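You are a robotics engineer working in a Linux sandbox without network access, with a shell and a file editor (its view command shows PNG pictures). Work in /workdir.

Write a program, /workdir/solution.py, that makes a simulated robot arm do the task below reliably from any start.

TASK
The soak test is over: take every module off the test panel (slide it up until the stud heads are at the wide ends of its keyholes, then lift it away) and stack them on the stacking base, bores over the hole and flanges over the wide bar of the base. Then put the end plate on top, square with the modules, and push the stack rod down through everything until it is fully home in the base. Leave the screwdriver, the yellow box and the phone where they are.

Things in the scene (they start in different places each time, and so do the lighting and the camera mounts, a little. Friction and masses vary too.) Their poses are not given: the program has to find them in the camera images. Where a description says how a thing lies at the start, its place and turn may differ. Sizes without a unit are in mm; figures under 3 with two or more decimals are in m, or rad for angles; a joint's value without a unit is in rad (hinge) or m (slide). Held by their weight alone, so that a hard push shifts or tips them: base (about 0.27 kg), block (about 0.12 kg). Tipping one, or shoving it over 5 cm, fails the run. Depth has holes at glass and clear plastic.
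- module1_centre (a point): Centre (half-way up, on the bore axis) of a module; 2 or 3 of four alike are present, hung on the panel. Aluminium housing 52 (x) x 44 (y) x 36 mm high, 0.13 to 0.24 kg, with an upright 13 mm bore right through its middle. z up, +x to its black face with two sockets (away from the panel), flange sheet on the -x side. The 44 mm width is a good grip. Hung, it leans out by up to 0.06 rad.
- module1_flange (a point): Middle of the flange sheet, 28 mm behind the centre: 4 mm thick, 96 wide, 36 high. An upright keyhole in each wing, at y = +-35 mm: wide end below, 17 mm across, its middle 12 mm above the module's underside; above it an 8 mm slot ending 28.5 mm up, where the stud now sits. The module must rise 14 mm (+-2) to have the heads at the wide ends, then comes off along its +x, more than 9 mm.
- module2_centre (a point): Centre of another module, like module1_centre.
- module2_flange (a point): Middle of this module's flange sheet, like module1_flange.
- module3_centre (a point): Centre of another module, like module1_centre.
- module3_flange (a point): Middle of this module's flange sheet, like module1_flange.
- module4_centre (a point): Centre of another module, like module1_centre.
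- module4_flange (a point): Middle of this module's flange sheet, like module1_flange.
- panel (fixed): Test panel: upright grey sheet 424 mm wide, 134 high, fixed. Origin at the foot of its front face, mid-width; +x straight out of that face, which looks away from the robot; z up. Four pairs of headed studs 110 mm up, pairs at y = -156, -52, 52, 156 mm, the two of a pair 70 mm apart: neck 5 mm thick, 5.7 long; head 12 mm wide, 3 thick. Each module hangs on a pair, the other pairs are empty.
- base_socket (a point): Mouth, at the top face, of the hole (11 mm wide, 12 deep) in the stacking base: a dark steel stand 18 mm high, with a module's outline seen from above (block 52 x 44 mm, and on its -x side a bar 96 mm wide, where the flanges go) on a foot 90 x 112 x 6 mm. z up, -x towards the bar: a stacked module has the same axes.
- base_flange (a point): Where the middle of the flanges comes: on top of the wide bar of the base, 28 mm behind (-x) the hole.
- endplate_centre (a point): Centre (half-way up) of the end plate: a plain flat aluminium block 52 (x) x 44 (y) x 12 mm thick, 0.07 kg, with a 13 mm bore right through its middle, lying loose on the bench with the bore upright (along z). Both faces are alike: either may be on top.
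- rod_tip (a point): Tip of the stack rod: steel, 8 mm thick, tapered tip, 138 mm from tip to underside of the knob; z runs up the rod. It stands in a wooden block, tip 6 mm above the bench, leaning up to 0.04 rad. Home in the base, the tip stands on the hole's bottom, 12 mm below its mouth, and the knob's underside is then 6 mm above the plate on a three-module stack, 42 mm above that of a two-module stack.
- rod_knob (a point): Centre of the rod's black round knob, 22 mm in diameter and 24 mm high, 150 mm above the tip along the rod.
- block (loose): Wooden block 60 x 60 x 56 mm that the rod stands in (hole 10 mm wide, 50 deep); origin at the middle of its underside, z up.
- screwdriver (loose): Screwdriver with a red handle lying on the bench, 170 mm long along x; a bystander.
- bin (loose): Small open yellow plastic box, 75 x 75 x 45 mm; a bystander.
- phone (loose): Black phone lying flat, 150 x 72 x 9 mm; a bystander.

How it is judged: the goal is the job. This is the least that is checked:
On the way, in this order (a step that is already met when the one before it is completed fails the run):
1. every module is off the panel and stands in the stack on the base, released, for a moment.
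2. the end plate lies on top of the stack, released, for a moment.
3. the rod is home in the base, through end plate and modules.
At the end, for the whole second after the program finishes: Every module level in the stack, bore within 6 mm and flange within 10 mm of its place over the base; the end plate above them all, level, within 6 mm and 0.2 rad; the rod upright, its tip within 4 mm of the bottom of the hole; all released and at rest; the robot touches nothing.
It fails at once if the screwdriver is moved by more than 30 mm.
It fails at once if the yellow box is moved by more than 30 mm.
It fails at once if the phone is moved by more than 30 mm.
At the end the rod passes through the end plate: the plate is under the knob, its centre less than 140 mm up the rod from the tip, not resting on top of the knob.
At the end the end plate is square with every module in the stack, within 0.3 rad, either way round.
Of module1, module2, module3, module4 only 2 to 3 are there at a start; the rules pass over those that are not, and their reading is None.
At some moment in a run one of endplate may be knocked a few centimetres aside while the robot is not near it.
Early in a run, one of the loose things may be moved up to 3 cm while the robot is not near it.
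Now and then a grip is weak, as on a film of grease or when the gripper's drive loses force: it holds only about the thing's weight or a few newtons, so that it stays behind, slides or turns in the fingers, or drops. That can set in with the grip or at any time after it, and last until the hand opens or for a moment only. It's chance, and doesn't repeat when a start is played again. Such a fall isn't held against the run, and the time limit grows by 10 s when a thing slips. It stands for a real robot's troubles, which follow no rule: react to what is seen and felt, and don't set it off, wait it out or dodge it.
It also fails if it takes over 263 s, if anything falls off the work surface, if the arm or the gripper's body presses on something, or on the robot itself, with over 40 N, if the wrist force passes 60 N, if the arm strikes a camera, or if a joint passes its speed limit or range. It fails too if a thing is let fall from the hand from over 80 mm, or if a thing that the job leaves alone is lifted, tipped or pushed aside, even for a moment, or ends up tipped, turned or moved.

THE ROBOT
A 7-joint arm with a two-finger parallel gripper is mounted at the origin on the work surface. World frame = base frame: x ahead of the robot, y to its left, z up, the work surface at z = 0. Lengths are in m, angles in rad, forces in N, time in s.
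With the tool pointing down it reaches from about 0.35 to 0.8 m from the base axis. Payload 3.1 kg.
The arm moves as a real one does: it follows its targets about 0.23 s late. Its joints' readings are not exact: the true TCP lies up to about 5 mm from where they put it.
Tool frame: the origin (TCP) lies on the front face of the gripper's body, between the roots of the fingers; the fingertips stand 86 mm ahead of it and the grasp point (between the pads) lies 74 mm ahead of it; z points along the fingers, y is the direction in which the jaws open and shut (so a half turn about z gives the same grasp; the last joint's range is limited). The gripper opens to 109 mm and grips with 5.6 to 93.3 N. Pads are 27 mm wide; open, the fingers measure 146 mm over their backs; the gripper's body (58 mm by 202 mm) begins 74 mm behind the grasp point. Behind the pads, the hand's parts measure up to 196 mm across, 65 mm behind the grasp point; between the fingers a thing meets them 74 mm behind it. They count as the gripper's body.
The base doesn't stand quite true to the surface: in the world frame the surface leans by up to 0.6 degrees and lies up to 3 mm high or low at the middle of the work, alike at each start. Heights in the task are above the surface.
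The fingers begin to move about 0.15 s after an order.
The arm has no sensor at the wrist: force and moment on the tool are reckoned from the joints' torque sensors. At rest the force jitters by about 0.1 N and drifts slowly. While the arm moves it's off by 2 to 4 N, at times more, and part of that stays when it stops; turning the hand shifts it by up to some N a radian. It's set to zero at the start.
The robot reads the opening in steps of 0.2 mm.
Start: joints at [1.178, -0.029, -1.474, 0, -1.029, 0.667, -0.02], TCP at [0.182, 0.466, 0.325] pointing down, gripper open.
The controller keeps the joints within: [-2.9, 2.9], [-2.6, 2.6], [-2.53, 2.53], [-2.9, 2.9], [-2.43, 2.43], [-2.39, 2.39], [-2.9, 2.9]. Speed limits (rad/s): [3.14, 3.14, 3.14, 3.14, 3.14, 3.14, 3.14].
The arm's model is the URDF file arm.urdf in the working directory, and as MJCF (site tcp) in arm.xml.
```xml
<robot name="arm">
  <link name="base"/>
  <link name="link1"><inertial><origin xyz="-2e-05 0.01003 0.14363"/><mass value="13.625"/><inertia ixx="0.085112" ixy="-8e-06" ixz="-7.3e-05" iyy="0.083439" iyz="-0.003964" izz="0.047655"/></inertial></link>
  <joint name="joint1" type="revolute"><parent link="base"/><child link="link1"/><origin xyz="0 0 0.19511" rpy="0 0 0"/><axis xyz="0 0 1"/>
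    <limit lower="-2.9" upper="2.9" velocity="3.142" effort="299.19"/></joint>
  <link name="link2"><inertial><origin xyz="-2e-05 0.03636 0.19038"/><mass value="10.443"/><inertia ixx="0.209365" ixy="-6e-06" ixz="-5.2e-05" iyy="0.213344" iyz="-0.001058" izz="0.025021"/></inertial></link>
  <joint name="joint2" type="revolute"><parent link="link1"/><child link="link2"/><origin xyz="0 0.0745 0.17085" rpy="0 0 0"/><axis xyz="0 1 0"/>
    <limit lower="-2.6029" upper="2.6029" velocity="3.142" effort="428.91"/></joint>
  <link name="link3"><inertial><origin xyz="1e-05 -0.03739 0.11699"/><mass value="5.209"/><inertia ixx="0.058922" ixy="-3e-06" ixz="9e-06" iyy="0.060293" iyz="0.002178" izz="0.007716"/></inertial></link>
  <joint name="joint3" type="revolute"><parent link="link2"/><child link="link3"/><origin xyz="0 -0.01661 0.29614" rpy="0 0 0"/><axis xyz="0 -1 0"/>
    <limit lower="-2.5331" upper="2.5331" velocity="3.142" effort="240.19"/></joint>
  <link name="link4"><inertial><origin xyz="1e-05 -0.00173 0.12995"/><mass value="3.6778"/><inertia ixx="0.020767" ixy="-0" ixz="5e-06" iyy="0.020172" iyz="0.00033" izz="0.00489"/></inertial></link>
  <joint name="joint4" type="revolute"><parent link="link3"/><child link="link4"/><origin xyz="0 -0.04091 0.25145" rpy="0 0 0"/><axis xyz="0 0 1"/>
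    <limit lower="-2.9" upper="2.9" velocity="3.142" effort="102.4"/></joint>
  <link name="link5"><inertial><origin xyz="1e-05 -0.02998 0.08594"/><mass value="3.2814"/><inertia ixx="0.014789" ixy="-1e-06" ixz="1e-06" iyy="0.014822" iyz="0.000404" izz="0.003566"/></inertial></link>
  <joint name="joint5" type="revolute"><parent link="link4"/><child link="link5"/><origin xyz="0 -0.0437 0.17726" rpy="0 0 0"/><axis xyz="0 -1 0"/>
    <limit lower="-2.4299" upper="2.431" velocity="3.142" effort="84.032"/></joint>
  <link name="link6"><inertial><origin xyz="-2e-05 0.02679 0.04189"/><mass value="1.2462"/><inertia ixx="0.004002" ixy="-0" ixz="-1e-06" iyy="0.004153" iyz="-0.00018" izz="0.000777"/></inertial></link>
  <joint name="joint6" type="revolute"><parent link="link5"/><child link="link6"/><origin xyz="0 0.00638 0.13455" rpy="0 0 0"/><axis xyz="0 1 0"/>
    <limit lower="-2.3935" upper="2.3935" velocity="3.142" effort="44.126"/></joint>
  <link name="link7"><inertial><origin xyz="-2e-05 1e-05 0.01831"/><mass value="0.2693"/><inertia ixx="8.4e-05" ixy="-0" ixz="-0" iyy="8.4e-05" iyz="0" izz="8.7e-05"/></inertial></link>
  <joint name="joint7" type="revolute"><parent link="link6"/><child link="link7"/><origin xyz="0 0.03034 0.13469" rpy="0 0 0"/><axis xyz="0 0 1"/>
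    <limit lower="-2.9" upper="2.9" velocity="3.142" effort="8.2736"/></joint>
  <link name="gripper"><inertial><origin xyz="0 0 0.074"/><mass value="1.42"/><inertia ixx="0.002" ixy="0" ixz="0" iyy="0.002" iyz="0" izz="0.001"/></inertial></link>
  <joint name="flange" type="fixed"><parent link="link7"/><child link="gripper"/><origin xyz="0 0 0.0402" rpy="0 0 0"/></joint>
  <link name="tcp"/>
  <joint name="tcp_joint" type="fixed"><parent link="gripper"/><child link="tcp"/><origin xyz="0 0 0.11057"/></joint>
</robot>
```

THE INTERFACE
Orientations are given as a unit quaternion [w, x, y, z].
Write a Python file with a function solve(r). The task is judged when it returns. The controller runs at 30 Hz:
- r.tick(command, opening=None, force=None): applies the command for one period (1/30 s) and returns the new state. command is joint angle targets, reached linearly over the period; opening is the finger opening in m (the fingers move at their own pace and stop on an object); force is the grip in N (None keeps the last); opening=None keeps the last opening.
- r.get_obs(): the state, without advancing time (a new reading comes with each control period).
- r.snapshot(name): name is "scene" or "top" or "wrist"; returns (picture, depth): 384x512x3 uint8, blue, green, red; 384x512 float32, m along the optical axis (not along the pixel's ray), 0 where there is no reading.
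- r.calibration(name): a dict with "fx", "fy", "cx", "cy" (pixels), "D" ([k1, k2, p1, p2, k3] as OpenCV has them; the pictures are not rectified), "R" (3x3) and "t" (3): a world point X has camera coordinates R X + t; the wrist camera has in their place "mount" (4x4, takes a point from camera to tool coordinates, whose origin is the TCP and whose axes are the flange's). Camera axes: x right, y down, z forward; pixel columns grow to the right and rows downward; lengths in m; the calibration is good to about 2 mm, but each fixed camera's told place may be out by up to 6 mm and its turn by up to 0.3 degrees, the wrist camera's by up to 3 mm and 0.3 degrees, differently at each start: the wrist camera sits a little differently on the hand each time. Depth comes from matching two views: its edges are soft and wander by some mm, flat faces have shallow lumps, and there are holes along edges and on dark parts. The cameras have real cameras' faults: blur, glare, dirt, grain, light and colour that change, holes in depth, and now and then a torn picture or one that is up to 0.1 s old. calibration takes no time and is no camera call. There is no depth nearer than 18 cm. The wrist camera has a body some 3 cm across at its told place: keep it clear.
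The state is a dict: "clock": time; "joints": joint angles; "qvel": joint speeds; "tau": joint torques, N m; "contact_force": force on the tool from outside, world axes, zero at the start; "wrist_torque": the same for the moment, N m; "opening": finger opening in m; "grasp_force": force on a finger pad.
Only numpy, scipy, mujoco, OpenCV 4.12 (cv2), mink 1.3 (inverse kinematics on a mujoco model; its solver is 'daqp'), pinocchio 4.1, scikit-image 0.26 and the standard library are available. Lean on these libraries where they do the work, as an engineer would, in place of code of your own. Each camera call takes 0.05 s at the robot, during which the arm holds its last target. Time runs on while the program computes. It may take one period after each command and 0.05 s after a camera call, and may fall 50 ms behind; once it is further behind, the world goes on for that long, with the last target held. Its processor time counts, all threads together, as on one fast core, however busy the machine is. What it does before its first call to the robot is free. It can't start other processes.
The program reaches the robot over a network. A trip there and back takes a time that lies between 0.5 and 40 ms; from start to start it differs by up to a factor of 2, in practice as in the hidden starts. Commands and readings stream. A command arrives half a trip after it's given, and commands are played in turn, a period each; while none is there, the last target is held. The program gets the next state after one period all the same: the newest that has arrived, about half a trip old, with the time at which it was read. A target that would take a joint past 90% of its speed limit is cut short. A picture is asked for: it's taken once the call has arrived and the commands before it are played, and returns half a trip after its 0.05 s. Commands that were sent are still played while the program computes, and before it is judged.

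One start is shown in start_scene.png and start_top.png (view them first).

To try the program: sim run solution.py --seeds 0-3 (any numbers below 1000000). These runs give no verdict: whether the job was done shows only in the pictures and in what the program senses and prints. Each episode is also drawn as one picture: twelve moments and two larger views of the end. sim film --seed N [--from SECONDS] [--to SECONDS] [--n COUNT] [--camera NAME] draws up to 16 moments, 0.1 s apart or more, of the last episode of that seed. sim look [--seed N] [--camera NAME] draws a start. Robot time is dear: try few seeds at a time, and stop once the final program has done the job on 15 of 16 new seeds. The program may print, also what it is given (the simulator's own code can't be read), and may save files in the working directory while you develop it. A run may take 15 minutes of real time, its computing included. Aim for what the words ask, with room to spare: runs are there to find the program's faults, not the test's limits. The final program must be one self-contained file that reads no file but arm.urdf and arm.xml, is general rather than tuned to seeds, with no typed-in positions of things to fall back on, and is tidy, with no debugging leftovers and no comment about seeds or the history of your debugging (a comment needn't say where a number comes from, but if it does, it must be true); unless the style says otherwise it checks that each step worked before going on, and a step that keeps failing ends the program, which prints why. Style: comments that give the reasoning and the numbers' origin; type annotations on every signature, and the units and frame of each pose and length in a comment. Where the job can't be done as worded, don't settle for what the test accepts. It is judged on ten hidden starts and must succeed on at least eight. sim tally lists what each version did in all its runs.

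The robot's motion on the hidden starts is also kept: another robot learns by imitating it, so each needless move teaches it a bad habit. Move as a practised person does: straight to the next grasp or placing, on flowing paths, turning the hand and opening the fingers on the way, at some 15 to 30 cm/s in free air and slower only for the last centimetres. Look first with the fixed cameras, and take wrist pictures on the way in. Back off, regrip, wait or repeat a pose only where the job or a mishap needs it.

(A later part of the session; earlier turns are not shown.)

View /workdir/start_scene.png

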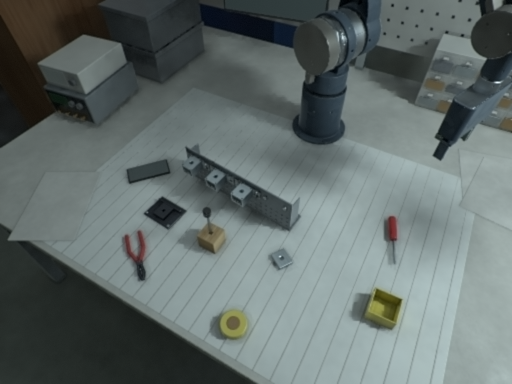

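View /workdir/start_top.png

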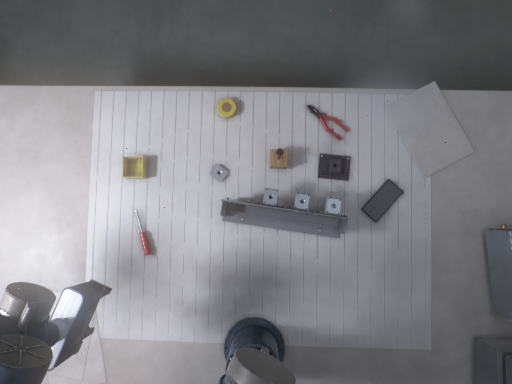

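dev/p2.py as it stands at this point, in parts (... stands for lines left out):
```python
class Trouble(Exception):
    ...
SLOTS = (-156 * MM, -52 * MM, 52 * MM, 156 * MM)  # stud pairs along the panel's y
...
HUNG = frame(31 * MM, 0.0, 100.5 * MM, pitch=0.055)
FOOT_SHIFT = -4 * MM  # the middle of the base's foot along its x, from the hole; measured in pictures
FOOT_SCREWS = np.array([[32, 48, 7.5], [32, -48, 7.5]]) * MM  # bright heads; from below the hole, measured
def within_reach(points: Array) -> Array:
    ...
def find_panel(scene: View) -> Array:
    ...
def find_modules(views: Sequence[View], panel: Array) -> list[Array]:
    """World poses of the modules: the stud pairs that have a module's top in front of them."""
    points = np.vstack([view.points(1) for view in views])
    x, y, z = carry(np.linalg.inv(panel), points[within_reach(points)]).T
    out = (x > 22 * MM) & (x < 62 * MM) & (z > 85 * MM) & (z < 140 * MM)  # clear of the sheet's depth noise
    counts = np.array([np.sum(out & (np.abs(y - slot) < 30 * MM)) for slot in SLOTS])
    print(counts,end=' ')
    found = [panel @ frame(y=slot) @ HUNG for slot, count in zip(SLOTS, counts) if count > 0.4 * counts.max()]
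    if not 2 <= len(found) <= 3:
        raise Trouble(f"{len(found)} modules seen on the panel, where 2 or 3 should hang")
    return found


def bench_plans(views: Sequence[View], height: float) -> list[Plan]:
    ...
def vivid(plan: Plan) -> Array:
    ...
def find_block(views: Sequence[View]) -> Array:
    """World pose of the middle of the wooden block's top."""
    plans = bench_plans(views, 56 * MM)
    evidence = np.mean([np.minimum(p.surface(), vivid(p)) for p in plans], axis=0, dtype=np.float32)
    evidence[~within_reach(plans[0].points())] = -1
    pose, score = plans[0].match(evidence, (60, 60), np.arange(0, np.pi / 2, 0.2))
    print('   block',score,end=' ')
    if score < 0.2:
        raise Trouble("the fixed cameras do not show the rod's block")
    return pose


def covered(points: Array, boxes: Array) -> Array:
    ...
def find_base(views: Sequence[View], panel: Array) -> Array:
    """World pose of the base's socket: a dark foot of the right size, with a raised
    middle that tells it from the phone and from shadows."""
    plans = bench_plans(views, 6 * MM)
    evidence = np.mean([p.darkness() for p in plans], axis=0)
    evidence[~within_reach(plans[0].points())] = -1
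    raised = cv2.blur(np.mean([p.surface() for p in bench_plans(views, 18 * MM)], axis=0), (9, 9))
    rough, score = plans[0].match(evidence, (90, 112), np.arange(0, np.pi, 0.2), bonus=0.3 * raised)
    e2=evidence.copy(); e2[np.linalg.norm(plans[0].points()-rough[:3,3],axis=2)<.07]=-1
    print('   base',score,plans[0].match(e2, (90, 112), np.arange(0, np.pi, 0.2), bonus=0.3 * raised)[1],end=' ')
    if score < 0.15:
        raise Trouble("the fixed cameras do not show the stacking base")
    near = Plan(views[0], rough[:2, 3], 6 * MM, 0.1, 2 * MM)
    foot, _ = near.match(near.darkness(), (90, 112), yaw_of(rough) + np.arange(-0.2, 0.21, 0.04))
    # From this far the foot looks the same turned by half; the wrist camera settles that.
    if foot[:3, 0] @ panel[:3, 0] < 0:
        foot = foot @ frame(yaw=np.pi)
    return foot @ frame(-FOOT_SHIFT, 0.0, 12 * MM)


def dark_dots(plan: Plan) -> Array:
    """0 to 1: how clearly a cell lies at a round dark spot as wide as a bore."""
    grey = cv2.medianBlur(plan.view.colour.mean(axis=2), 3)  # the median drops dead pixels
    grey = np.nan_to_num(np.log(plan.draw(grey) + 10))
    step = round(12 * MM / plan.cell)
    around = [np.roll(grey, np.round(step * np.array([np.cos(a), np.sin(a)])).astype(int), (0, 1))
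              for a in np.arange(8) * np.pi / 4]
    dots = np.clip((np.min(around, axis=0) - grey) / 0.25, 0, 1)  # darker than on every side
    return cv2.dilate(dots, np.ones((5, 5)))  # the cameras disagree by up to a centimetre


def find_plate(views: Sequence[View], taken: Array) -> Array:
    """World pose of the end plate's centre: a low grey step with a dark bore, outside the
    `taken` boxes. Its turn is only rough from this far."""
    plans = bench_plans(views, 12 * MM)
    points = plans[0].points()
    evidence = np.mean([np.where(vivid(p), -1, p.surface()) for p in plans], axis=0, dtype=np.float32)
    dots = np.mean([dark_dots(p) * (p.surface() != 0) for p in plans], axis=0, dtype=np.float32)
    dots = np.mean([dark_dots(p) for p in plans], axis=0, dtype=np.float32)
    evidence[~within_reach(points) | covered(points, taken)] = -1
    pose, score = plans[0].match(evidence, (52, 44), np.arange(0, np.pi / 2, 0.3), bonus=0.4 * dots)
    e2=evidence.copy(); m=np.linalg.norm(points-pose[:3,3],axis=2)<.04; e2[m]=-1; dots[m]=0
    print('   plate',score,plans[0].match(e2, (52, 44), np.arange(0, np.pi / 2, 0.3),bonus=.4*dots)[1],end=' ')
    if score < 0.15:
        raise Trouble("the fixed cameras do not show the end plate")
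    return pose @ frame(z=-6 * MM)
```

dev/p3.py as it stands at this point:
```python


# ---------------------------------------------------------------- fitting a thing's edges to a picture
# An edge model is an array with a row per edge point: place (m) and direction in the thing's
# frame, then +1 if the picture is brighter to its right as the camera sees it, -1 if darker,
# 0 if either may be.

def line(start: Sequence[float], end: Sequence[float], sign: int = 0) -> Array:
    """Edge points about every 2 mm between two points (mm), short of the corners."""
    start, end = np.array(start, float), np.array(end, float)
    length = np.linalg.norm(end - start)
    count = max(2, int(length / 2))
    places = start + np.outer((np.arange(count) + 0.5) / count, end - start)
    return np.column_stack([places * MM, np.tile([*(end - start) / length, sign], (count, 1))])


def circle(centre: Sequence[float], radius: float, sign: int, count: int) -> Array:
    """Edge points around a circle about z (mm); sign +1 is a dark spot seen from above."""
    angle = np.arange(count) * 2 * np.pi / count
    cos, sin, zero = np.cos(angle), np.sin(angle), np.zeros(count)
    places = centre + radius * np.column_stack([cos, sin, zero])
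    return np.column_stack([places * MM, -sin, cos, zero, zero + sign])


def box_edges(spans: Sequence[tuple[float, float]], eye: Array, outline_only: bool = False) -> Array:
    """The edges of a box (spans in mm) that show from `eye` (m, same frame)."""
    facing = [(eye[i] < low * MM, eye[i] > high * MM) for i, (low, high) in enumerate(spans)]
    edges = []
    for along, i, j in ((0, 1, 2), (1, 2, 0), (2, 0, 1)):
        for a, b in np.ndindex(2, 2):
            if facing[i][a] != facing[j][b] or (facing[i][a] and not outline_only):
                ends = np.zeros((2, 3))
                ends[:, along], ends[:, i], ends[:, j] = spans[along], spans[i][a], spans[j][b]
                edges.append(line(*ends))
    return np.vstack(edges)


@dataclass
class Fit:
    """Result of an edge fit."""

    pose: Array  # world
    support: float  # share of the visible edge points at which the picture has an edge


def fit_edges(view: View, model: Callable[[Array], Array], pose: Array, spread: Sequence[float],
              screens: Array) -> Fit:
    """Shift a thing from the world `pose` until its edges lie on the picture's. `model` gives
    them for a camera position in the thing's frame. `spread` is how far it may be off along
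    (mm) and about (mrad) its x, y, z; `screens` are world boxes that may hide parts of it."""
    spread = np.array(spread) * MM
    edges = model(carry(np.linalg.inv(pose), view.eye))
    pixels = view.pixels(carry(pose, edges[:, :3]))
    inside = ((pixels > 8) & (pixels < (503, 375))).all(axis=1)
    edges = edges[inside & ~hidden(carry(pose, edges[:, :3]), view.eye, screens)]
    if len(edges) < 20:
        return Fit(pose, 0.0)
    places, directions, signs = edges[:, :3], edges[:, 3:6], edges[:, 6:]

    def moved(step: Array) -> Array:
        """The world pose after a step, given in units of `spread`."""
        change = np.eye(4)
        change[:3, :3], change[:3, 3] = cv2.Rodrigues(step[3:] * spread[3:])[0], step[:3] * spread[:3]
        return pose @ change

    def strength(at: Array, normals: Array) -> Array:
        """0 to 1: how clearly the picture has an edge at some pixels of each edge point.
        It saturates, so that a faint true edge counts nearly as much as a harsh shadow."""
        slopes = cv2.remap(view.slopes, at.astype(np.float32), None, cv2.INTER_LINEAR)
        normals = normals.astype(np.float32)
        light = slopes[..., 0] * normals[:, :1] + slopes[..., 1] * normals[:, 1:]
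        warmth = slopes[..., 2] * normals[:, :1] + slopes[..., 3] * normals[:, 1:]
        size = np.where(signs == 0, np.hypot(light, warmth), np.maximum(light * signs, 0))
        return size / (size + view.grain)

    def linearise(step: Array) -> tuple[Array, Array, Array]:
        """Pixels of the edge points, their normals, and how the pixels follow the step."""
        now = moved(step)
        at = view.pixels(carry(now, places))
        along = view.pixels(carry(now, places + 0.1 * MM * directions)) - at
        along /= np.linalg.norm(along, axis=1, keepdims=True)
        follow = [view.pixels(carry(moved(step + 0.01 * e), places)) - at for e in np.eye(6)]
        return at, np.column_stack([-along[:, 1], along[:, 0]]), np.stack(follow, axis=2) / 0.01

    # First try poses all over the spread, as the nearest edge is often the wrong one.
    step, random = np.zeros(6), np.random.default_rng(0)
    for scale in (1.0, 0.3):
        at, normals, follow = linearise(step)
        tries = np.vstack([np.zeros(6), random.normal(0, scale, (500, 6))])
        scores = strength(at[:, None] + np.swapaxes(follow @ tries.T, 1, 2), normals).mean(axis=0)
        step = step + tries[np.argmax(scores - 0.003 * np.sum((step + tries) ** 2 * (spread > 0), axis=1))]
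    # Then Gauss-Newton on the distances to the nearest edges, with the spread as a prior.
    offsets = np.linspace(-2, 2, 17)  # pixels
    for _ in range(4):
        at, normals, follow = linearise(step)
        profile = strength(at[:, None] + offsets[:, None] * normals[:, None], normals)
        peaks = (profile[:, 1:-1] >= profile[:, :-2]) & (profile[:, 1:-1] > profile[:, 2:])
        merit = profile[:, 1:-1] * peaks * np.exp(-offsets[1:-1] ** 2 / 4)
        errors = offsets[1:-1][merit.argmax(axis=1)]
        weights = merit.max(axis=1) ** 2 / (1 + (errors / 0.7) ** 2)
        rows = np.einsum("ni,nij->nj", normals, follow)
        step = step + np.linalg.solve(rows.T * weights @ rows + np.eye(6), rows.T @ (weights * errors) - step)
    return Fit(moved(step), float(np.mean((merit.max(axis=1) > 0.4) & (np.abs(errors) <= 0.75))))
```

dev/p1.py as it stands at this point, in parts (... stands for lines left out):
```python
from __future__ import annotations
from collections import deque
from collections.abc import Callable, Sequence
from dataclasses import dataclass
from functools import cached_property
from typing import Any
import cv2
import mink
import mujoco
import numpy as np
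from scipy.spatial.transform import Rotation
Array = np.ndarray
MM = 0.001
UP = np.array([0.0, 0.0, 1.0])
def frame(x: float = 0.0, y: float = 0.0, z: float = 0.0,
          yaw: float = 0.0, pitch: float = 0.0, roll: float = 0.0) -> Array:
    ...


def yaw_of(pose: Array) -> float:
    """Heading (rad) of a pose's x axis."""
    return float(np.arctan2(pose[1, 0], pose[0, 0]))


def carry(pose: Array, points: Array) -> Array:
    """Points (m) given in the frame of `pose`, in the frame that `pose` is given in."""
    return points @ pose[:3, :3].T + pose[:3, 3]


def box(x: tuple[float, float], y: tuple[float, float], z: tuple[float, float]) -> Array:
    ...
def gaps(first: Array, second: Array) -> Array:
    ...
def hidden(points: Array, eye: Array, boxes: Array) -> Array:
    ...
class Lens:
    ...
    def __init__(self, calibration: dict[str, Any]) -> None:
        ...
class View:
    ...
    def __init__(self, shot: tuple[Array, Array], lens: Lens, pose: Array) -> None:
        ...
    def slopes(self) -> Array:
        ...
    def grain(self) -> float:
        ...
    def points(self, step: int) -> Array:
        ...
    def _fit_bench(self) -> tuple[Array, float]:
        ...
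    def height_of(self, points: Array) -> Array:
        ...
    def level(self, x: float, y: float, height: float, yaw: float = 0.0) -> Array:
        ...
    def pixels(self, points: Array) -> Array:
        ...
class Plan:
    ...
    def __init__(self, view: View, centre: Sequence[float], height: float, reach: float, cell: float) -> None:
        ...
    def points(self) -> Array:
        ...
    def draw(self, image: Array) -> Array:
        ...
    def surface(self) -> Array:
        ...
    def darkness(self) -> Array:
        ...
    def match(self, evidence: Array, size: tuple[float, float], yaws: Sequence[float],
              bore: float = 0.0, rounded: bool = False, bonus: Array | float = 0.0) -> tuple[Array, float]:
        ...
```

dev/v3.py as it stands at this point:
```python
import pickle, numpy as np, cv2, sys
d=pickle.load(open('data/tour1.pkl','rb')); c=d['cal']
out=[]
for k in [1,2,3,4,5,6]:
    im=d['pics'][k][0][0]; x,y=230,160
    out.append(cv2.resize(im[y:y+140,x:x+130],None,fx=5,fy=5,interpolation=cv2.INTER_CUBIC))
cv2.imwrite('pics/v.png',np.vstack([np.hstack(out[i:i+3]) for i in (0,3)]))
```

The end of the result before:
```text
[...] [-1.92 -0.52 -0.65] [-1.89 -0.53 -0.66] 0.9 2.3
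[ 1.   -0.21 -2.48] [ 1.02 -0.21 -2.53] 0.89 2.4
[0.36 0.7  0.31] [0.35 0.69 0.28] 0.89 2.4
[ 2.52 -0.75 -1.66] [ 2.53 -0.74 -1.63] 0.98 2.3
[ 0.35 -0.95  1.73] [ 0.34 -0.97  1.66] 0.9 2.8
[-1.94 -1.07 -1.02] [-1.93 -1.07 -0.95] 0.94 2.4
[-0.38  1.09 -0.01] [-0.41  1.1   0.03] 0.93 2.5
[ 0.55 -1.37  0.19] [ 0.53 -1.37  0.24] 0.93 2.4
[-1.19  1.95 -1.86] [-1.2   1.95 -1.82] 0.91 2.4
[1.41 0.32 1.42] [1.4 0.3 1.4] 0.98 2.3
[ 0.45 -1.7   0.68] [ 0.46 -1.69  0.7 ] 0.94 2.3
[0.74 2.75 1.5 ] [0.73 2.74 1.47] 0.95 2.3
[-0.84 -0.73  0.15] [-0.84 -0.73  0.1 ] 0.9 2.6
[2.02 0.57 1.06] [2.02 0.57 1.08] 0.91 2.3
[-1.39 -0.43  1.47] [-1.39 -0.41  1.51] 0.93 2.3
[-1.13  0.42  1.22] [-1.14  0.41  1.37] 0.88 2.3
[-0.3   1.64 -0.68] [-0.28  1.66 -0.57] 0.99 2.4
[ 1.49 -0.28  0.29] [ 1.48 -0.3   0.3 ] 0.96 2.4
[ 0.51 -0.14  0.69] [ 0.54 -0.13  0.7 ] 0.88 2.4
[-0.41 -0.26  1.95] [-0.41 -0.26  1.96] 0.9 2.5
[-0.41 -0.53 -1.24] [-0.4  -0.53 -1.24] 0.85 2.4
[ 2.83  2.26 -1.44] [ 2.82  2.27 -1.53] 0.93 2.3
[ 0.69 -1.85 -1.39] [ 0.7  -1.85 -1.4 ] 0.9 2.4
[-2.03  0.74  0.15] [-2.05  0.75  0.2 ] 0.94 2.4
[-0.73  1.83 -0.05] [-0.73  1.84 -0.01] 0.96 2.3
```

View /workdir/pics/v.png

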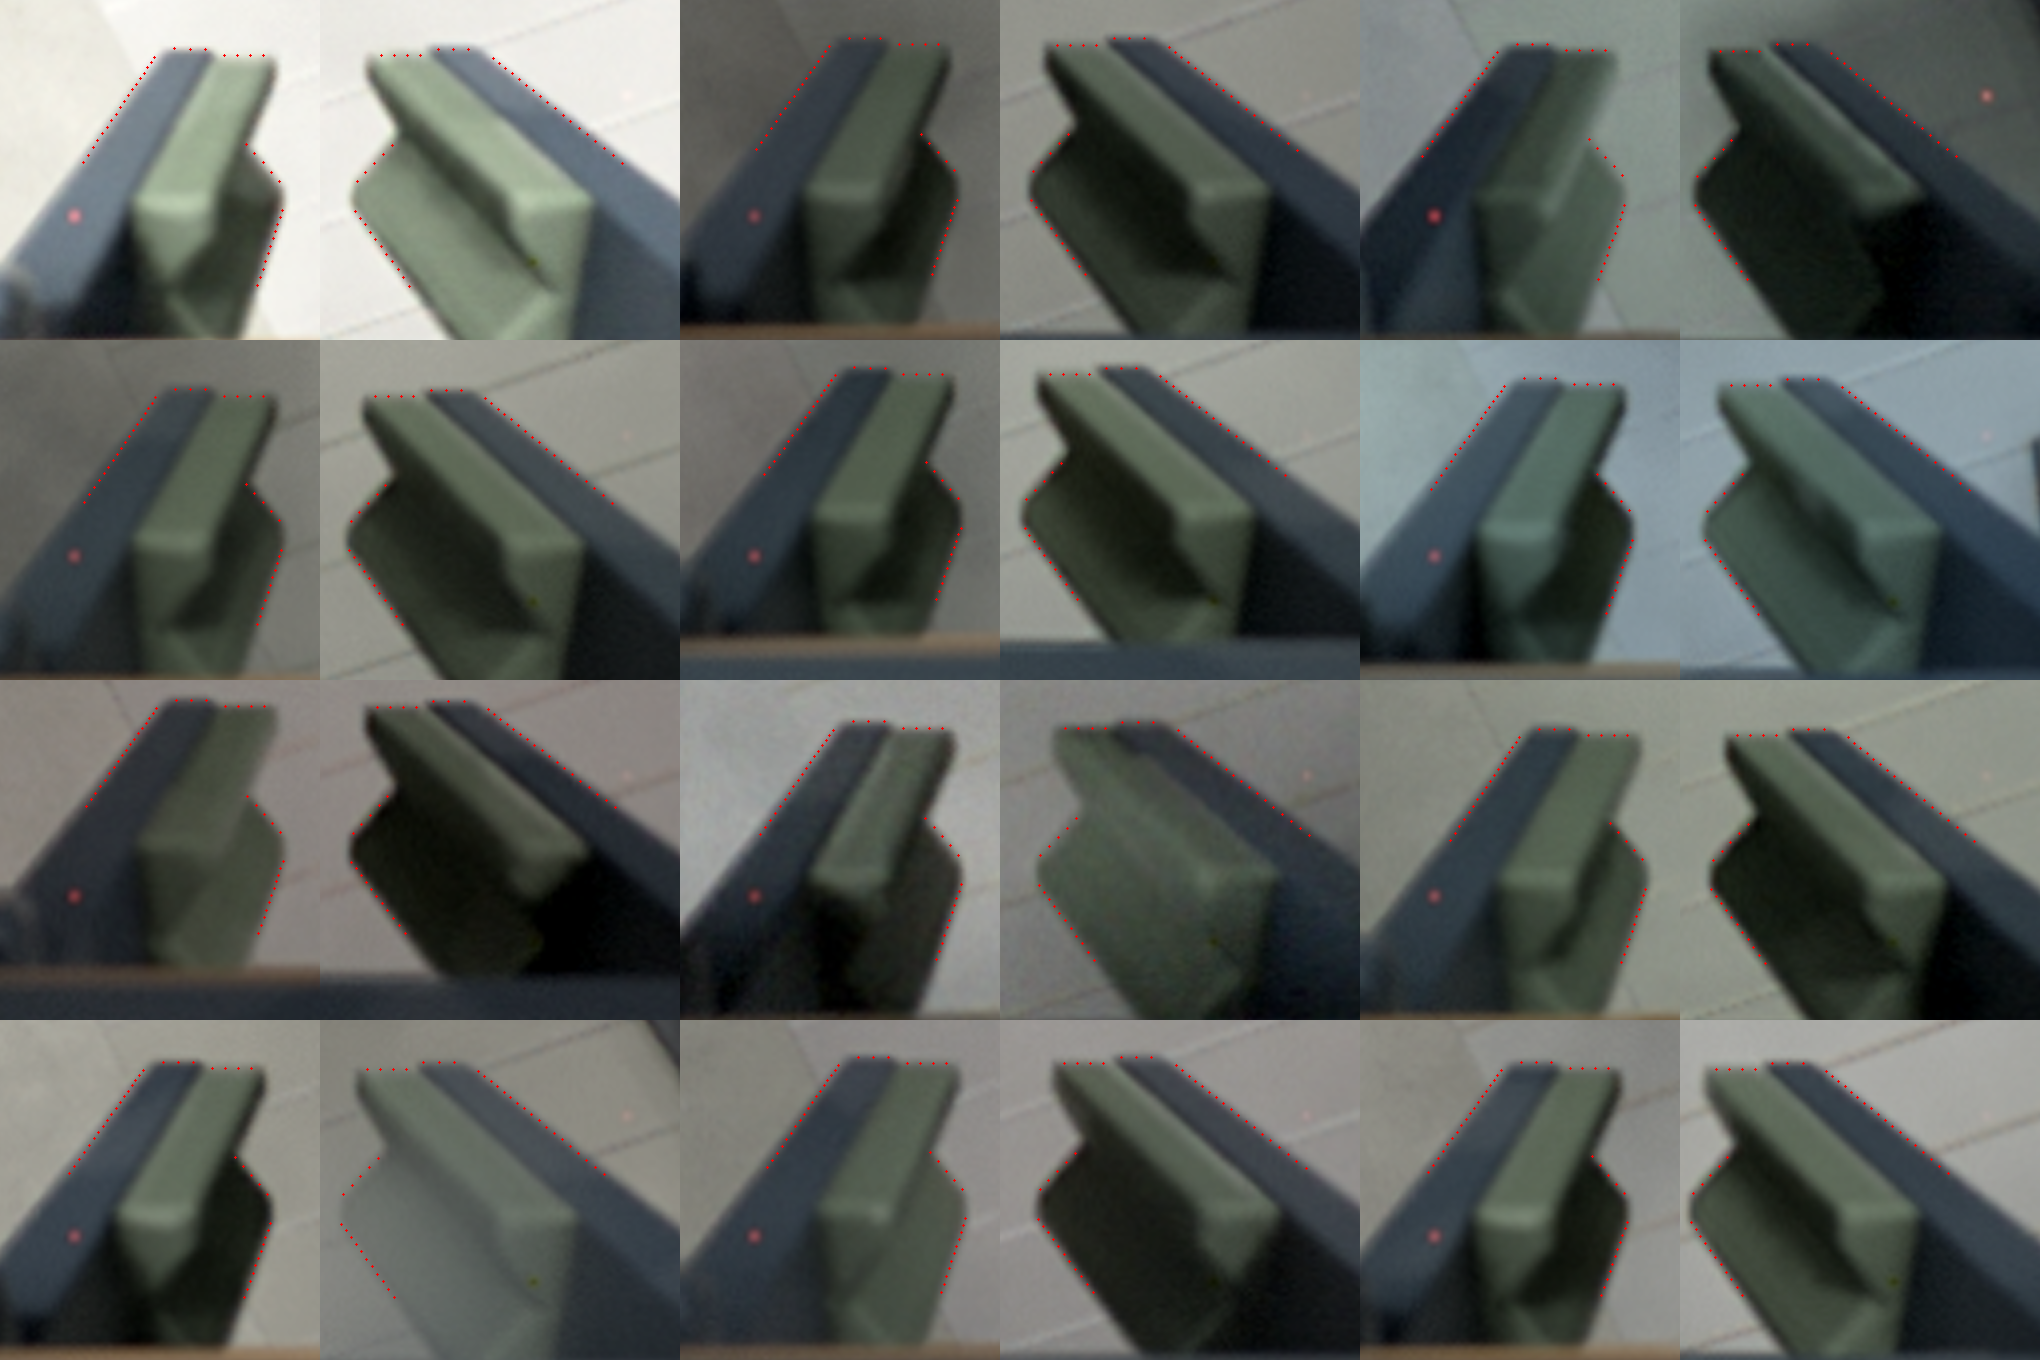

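```bash
cd /workdir; python3 - <<'E'
s=open('dev/p2.py').read()
import re
s=s.replace("    print(counts,end=' ')\n","").replace("    print('   block',score,end=' ')\n","")
s=re.sub(r"    e2=.*\n    print.*\n","",s)
s=s.replace("    dots = np.mean([dark_dots(p) * (p.surface() != 0) for p in plans], axis=0, dtype=np.float32)\n","")
s=s.replace("    return cv2.dilate(dots, np.ones((5, 5)))","    dots[cv2.dilate(np.nan_to_num(plan.draw(plan.view.heights)), np.ones((3, 3))) > 35 * MM] = 0  # modules, rod\n    return cv2.dilate(dots, np.ones((5, 5)))")
s=s.replace('''    if score < 0.2:
        raise Trouble("the fixed cameras do not show the rod''','''    if score < 0.25:
        raise Trouble("the fixed cameras do not show the rod''').replace("if score < 0.15","if score < 0.3")
s=s.replace('''    return pose @ frame(z=-6 * MM)
''','''    starts = [pose @ frame(z=-6 * MM, yaw=yaw) for yaw in np.arange(6) * np.pi / 6]
    fits = [fit_edges(views[0], plate_edges, start, (4, 4, 0, 0, 0, 150), taken) for start in starts]
    return max(fits, key=lambda fit: fit.score).pose
''').replace(" Its turn is only rough from this far.","")
open('dev/p2.py','w').write(s)
s=open('dev/p3.py').read()
s=s.replace('''at which the picture has an edge

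''','''at which the picture has an edge
    score: float  # 0 to 1: their mean edge strength, to compare poses by

''').replace("return Fit(pose, 0.0)","return Fit(pose, 0.0, 0.0)").replace("    return Fit(moved(step), float(np.mean((merit.max(axis=1) > 0.4) & (np.abs(errors) <= 0.75))))","    support = np.mean((merit.max(axis=1) > 0.4) & (np.abs(errors) <= 0.75))\n    return Fit(moved(step), float(support), float(profile[:, len(offsets) // 2].mean()))")
open('dev/p3.py','w').write(s)
E
cat > dev/p4.py <<'E'


# ---------------------------------------------------------------- the hand and the things
# The hand frame has its origin at the grasp point, z up along the fingers, y along the jaws'
# travel and x towards the wrist camera, so that it is parallel to a module gripped from above.

TOOL_IN_HAND = frame(z=74 * MM) @ np.diag([-1.0, 1.0, -1.0, 1.0])
PANEL_BOX = box((-55, 9), (-212, 212), (0, 134))  # with the studs in front and the braces behind
BASE_BOXES = np.array([box((-49, 41), (-56, 56), (-18, -12)), box((-32, 26), (-22, 22), (-12, 0)),
                       box((-32, -26), (-48, 48), (-12, 0))])
BLOCK_BOX = box((-30, 30), (-30, 30), (-56, 0))


def hand_boxes(opening: float) -> Array:
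    """The hand at an opening (m), in the hand frame: fingers, their slides, body, camera, wrist."""
    inner = opening / 2 / MM
    return np.array([*(box((-13.5, 13.5), (s * inner, s * (inner + 18.5)), (-12, 74)) for s in (1, -1)),
                     *(box((-24, 24), (s * inner, s * (inner + 43.5)), (65, 74)) for s in (1, -1)),
                     box((-29, 29), (-101, 101), (74, 184)),
                     box((29, 105), (0, 40), (145, 185)),
                     box((-60, 60), (-60, 60), (184, 420))])


def hand_screens(opening: float) -> Array:
    """What of the hand hides things from the wrist camera; the body's lower edge is rounded."""
    return np.array([*hand_boxes(opening - 2 * MM)[:4], box((-29, 29), (-101, 101), (84, 150))])


def finger_edges(opening: float) -> Array:
    """The fingers' outline in the wrist picture (hand frame); sizes averaged over 28 starts."""
    h = opening / 2 / MM
    return np.vstack([edge for s in (1, -1) for edge in (
        line((12.8, s * (h + 18.1), -11), (12.8, s * (h + 18.1), 25)),
        line((12.8, s * (h + 10), -13.3), (12.8, s * (h + 17), -13.3)),
        line((12.3, s * (h + 1), -12), (12.3, s * (h + 9), -12)),
        line((-13.3, s * h, -11), (-13.3, s * h, 12)),
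        line((-2, s * (h + 6), -12), (-10, s * h, -12)))])


def module_edges(eye: Array) -> Array:
    """Housing, bore and the four dark screws on top (their places measured in pictures)."""
    edges = [box_edges([(-26, 26), (-22, 22), (-18, 18)], eye)]
    edges[0] = edges[0][edges[0][:, 0] > -25 * MM]  # the flange covers the rear edges
    if eye[2] > 18 * MM:
        edges += [circle((0, 0, 18), 6.5, 0, 32)]
        edges += [circle((x, y, 18), 2.2, 1, 14) for x in (22, -22) for y in (18, -18)]
    return np.vstack(edges)


def plate_edges(eye: Array) -> Array:
    """The plate's edges and the mouth of its bore."""
    return np.vstack([box_edges([(-26, 26), (-22, 22), (-6, 6)], eye),
                      circle((0, 0, np.copysign(6, eye[2])), 6.5, 0, 48)])


def rod_edges(eye: Array) -> Array:
    """Outline of knob, shaft and tip (frame: the knob's centre, z up the rod)."""
    toward = np.array([*eye[:2], 0.0]) / np.hypot(*eye[:2])
    side = np.cross(UP, toward)
    top, bottom, tip = circle((0, 0, 12), 11.3, 0, 32), circle((0, 0, -12), 11.3, 0, 32), circle((0, 0, -148), 2.5, 0, 24)
    edges = [top[top[:, :3] @ toward < 0], bottom[bottom[:, :3] @ toward > 0], tip[tip[:, :3] @ toward > 0]]
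    for s in (side, -side):
        shaft = line(4 * s - 12 * UP, 4 * s - 142 * UP)
        edges += [line(11.3 * s + 12 * UP, 11.3 * s - 12 * UP),
                  shaft[~hidden(shaft[:, :3], eye, box((-12, 12), (-12, 12), (-12, 12))[None])]]
    return np.vstack(edges)


def base_edges(eye: Array) -> Array:
    """The foot's outline and bright screws, the raised block's top and the hole (socket frame)."""
    block = box_edges([(-26, 26), (-22, 22), (-12, 0)], eye)
    return np.vstack([box_edges([(-49, 41), (-56, 56), (-18, -12)], eye, outline_only=True),
                      block[(block[:, 2] == 0) & (block[:, 0] > -25 * MM)], circle((0, 0, 0), 5.5, 1, 32),
                      *(circle((32, y, -10.5), 4.6, -1, 28) for y in (48, -48))])


def block_edges(eye: Array) -> Array:
    """The wooden block's edges (frame: the middle of its top)."""
    return box_edges([(-30, 30), (-30, 30), (-56, 0)], eye)


@dataclass(frozen=True, eq=False)
class Grip:
    """A way to hold a thing."""

    hand: Array  # the hand in the thing's frame
    width: float  # m, between the pads
    cost: float  # how much worse than the plain grip it is, in rad of turning


@dataclass(frozen=True, eq=False)
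class Kind:
    """What is known of a kind of thing to be moved; all in its own frame."""

    name: str
    boxes: Array
    edges: Callable[[Array], Array]
    grips: Sequence[Grip]
    turns: Sequence[float]  # rad about z: the ways it may go on the stack
    half_height: float  # m, from its origin to its top
    force: float  # N, to grip it with


MODULE = Kind(
    "module", np.array([box((-26, 29), (-22, 22), (-18, 18)), box((-30, -26), (-48, 48), (-18, 18))]), module_edges,
    # Pads on the 44 mm sides. Tilting the hand or gripping higher keeps its body off a neighbour.
    [Grip(frame(z=z * MM, pitch=pitch), 44 * MM, 2 * abs(pitch) + 0.04 * (z - 2))
     for z in (2, 11) for pitch in (0.0, 0.25, 0.5)],
    (0.0,), 18 * MM, 50.0)
PLATE = Kind(
    "end plate", np.array([box((-26, 26), (-22, 22), (-6, 6))]), plate_edges,
    # Either pair of sides, as low as leaves the fingertips' lowest corner 2.5 mm over the bench.
    [Grip(frame(yaw=quarter * np.pi / 2) @ frame(12 * MM * np.sin(pitch), 0.0, (
        12 * np.cos(pitch) + 13.5 * abs(np.sin(pitch)) - 3.5) * MM, pitch=pitch),
        (52 if quarter % 2 else 44) * MM, 2 * abs(pitch) + 0.3 * (quarter % 2))
     for quarter in range(4) for pitch in (0.0, 0.2, -0.2, 0.4, -0.4, 0.6, -0.6)],
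    (0.0, np.pi), 6 * MM, 40.0)
ROD = Kind(
    "rod", np.array([box((-11, 11), (-11, 11), (-12, 12)), box((-4, 4), (-4, 4), (-150, -12))]), rod_edges,
    [Grip(frame(z=1 * MM), 22 * MM, 0.0)],
    (0.0,), 12 * MM, 30.0)


@dataclass(eq=False)
class Thing:
    """A module, the plate or the rod, and where it is believed to be."""

    kind: Kind
    pose: Array  # world
    parked: bool = False  # still on its studs, or in its block


# ---------------------------------------------------------------- the arm

PERIOD = 1 / 30  # s
FAST, NEAR, CREEP = 0.26, 0.08, 0.02  # m/s: in free air, in the last centimetres, to touch down
TURN_RATE = 1.3  # rad/s of the hand


def smoothing_weights() -> Array:
    """Weights of the last waypoints (newest first) that make the command: a 0.3 s bell, which
    rounds corners and ramps speeds, led by 0.09 s to undo most of the 0.13 s first-order
    part of the arm's lag (fitted to its joint readings)."""
    bell = np.hanning(11) / np.hanning(11).sum()
    return bell + 0.09 / PERIOD * np.diff(bell, prepend=0.0)


class Arm:
    """Streams the hand along a queue of straight legs, which may be changed at any time."""

    def __init__(self, robot: Any, model: mujoco.MjModel) -> None:
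        self.robot = robot
        self.reading, self.solver = mink.Configuration(model), mink.Configuration(model)
        self.state = robot.get_obs()
        self.solver.update(self.state["joints"])
        self.reach = mink.FrameTask("tcp", "site", position_cost=1.0, orientation_cost=0.5)
        # The spare joint keeps elbow and wrist bent about as they are at the start.
        self.posture = mink.PostureTask(model, cost=np.array([0.1, 0.1, 1.5, 1, 1, 1, 0.1]) * 1e-3)
        self.posture.set_target(self.state["joints"])
        self.weights = smoothing_weights()
        self.queue: deque[Array] = deque()  # waypoints to come, one a period; see `coordinates`
        self.recent = np.tile(self.coordinates(self.hand), (len(self.weights), 1))
        self.opening, self.grip_force = float(self.state["opening"]), 40.0  # m, N
        self.idle_force = np.array(self.state["contact_force"])  # N, world: what the sensing is off by
        calibration = robot.calibration("wrist")
        self.lens = Lens(calibration)
        self.mount = TOOL_IN_HAND @ calibration["mount"]  # the wrist camera in the hand frame

    def hand_at(self, joints: Array) -> Array:
        """World pose of the hand at joint angles (rad)."""
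        self.reading.update(joints)
        return self.reading.get_transform_frame_to_world("tcp", "site").as_matrix() @ np.linalg.inv(TOOL_IN_HAND)

    @property
    def hand(self) -> Array:
        """World pose of the hand by the joint readings."""
        return self.hand_at(self.state["joints"])

    @property
    def end(self) -> Array:
        """World pose of the hand when the queue has run out."""
        return frame(*(self.queue[-1] if self.queue else self.recent[0]))

    @property
    def force(self) -> Array:
        """Force (N, world) on the hand that has come up in about the last second."""
        return self.state["contact_force"] - self.idle_force

    @staticmethod
    def coordinates(pose: Array) -> Array:
        """x, y, z (m), yaw, pitch, roll (rad) of a world pose, the yaw within half a turn of
        the arm's own heading, so that no leg winds the last joint through its stop."""
        yaw, pitch, roll = Rotation.from_matrix(pose[:3, :3]).as_euler("ZYX")
        heading = np.arctan2(pose[1, 3], pose[0, 3])
        return np.array([*pose[:3, 3], heading + wrap(yaw - heading), pitch, roll])

    def solve(self, configuration: mink.Configuration, hand: Array, rounds: int) -> None:
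        """Move a configuration towards the joint angles for a world pose of the hand."""
        self.reach.set_target(mink.SE3.from_matrix(hand @ TOOL_IN_HAND))
        for _ in range(rounds):
            step = mink.solve_ik(configuration, [self.reach, self.posture], 1.0, "daqp", damping=1e-5)
            configuration.integrate_inplace(step * min(1.0, 0.3 / (np.abs(step).max() + 1e-9)), 1.0)

    def route(self, pose: Array, speed: float) -> None:
        """Queue a straight leg to a world pose of the hand, at `speed` (m/s)."""
        start, goal = self.queue[-1] if self.queue else self.recent[0], self.coordinates(pose)
        time = max(np.linalg.norm((goal - start)[:3]) / speed, np.linalg.norm((goal - start)[3:]) / TURN_RATE)
        self.queue.extend(np.linspace(start, goal, max(1, round(time / PERIOD)) + 1)[1:])

    def halt(self) -> None:
        """Stop at once where the hand is, which also takes back any pressure."""
        self.queue.clear()
        self.recent[:] = self.coordinates(self.hand)

    def tick(self) -> None:
        """Play one period."""
        self.recent = np.vstack([self.queue.popleft() if self.queue else self.recent[0], self.recent[:-1]])
        self.solve(self.solver, frame(*self.weights @ self.recent), 2)
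        self.state = self.robot.tick(self.solver.q, self.opening, self.grip_force)
        self.idle_force += self.force * PERIOD / 1.0

    def arrived(self, tolerance: float) -> bool:
        """Whether the queue has run out and the hand is within `tolerance` (m) of its end."""
        return not self.queue and np.linalg.norm((self.hand - self.end)[:3, 3]) < tolerance

    def look(self) -> tuple[View, Array]:
        """A wrist picture, and the world pose of the hand when it was taken."""
        before = self.state
        shot = self.robot.snapshot("wrist")
        self.state = self.robot.get_obs()
        # The picture dates from the start of the camera's 0.05 s.
        share = max(0.0, 1 - 0.05 / max(self.state["clock"] - before["clock"], 0.05))
        hand = self.hand_at(before["joints"] + share * (self.state["joints"] - before["joints"]))
        return View(shot, self.lens, hand @ self.mount), hand

    def calibrate_camera(self) -> None:
        """Correct the wrist camera's place on the hand by where it sees the fingers."""
        for _ in range(3):
            view, hand = self.look()
            fit = fit_edges(view, lambda eye: finger_edges(self.state["opening"]), hand, (2, 2, 2, 0, 0, 0),
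                            hand @ hand_screens(self.opening)[-1:])
            if fit.support > 0.6:
                self.mount = np.linalg.inv(fit.pose) @ view.pose
                return
        raise Trouble("the wrist camera does not show the fingers")
E
python3 - <<'E'
s=open('/workdir/dev/p1.py').read()
s=s.replace('''def carry(''','''def wrap(angle: float) -> float:
    """The same angle within half a turn of zero (rad)."""
    return (angle + np.pi) % (2 * np.pi) - np.pi


def angle_between(first: Array, second: Array) -> float:
    """The turn (rad) from one pose to another."""
    return float(np.arccos(np.clip((np.sum(first[:3, :3] * second[:3, :3]) - 1) / 2, -1, 1)))


def shifted(pose: Array, shift: Array) -> Array:
    """A pose moved by a vector (m) of the frame it is given in."""
    return frame(*shift) @ pose


def carry(''')
open('/workdir/dev/p1.py','w').write(s)
E
cat > dev/t4.py <<'E'
import pickle,sys,time,glob
exec(''.join(open(f'dev/p{i}.py').read() for i in (1,2,3,4)))
np.set_printoptions(linewidth=200,suppress=True,precision=2)
def draw(v,model,pose,size=70,sc=5):
    E=model(carry(np.linalg.inv(pose),v.eye)); P=v.pixels(carry(pose,E[:,:3])); c=((P.max(0)+P.min(0))/2).round().astype(int)
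    big=cv2.resize(cv2.getRectSubPix(v.colour.astype(np.uint8),(2*size+1,2*size+1),tuple(map(float,c))),None,fx=sc,fy=sc,interpolation=cv2.INTER_CUBIC)
    for q in P-c+size: cv2.circle(big,tuple(((q+.5)*sc-.5).round().astype(int)),1,(0,0,255),-1)
    return big
if __name__=='__main__':
  out=[]
  def get(f,k):
    d=pickle.load(open(f'data/{f}.pkl','rb')); s,a,b,T=d['pics'][k]; H=T@np.linalg.inv(TOOL_IN_HAND)
    return View(s,Lens(d['cal']),H@frame(1.18*MM,.84*MM,-.82*MM)@TOOL_IN_HAND@d['cal']['mount']),H,H@hand_screens(b['opening'])
  for k,model,x,y,h,size,yaws,off,sp in [(4,module_edges,.513,.077,.1184,(56,44),np.arange(-.3,0,.05),frame(1.5*MM,0,0,pitch=.055)@frame(z=-.018),(1.5,1.5,.5,0,10,30)),
      (8,base_edges,.56,-.185,.018,(56,44),np.arange(-.3,.3,.05),frame(.002),(2,2,0,0,0,30)),
      (6,plate_edges,.633,-.063,.012,(52,44),np.arange(0,3.14,.1),frame(z=-.006),(2,2,0,0,0,50)),
      (2,block_edges,.575,.275,.056,(60,60),np.arange(0,1.57,.1),frame(),(2,2,0,0,0,50)),
      (2,rod_edges,.575,.275,.168,(22,22),[0],frame(z=-.012),(2,2,.5,20,20,0))]:
    t=time.time(); v,H,S=get('tour0',k); t1=time.time(); pl=Plan(v,(x,y),h,.08,.002); p,s=pl.match(pl.surface(),size,yaws,bore=13*(k!=2),rounded=size[0]==22); t2=time.time()
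    f=fit_edges(v,model,p@off,sp,S); print(s,f.support,f.score,(np.linalg.inv(p@off)@f.pose)[:3,3]/MM,Arm.coordinates(f.pose)*1e3,t2-t1,time.time()-t2)
    out.append(draw(v,model,f.pose,62))
  rod=f.pose
  v,H,S=get('tour1',2); g=np.linalg.inv(H)@rod
  for k in (3,4,5,6):
    v,H,S=get('tour1',k); f=fit_edges(v,rod_edges,H@g,(1,1,1,15,15,0),S); G=np.linalg.inv(H)@f.pose; print(f.support,G[:3,3]/MM,carry(G,np.array([0,0,-.15]))/MM); out.append(draw(v,rod_edges,f.pose,62))
  cv2.imwrite('pics/v.png',np.vstack([np.hstack(out[i:i+3]) for i in (0,3,6)]))
E
python3 dev/t4.py
```

View /workdir/pics/v.png

```text
0.41572004556655884 0.6172839506172839 0.8206069211517387 [-2.9  -0.13  0.13] [ 512.55   77.48  100.34 -107.47   60.09   16.32] 0.02965092658996582 0.05613136291503906
0.6991506814956665 0.7214076246334311 0.9448740840179103 [-0.54  0.2   0.  ] [ 553.47 -190.87   15.33  -73.66    3.84   15.32] 0.011874675750732422 0.07730627059936523
0.7241838574409485 0.7333333333333333 0.8255476078713501 [-0.06 -0.99  0.  ] [629.57 -63.7    4.04 641.83  -6.21  14.46] 0.022597312927246094 0.05113697052001953
0.6253892183303833 0.912621359223301 0.8917053102101149 [-2.65 -1.85  0.  ] [564.55 272.89  56.35 131.68   3.15  14.03] 0.026093006134033203 0.04795336723327637
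0.5221025943756104 0.7425149700598802 0.8530813110326696 [-0.02 -0.81 -0.03] [562.92 268.35 156.27   0.42  26.02  20.23] 0.002099275588989258 0.04107046127319336
0.8604651162790697 [-3.9   0.26 -1.27] [  -9.54    1.77 -151.16]
0.8449612403100775 [-3.52  0.28 -0.9 ] [  -7.04    2.9  -150.84]
0.9147286821705426 [-3.13  0.78 -0.63] [  -2.33    4.08 -150.59]
0.813953488372093 [-3.26  0.16 -0.76] [  -4.24    2.91 -150.73]
```

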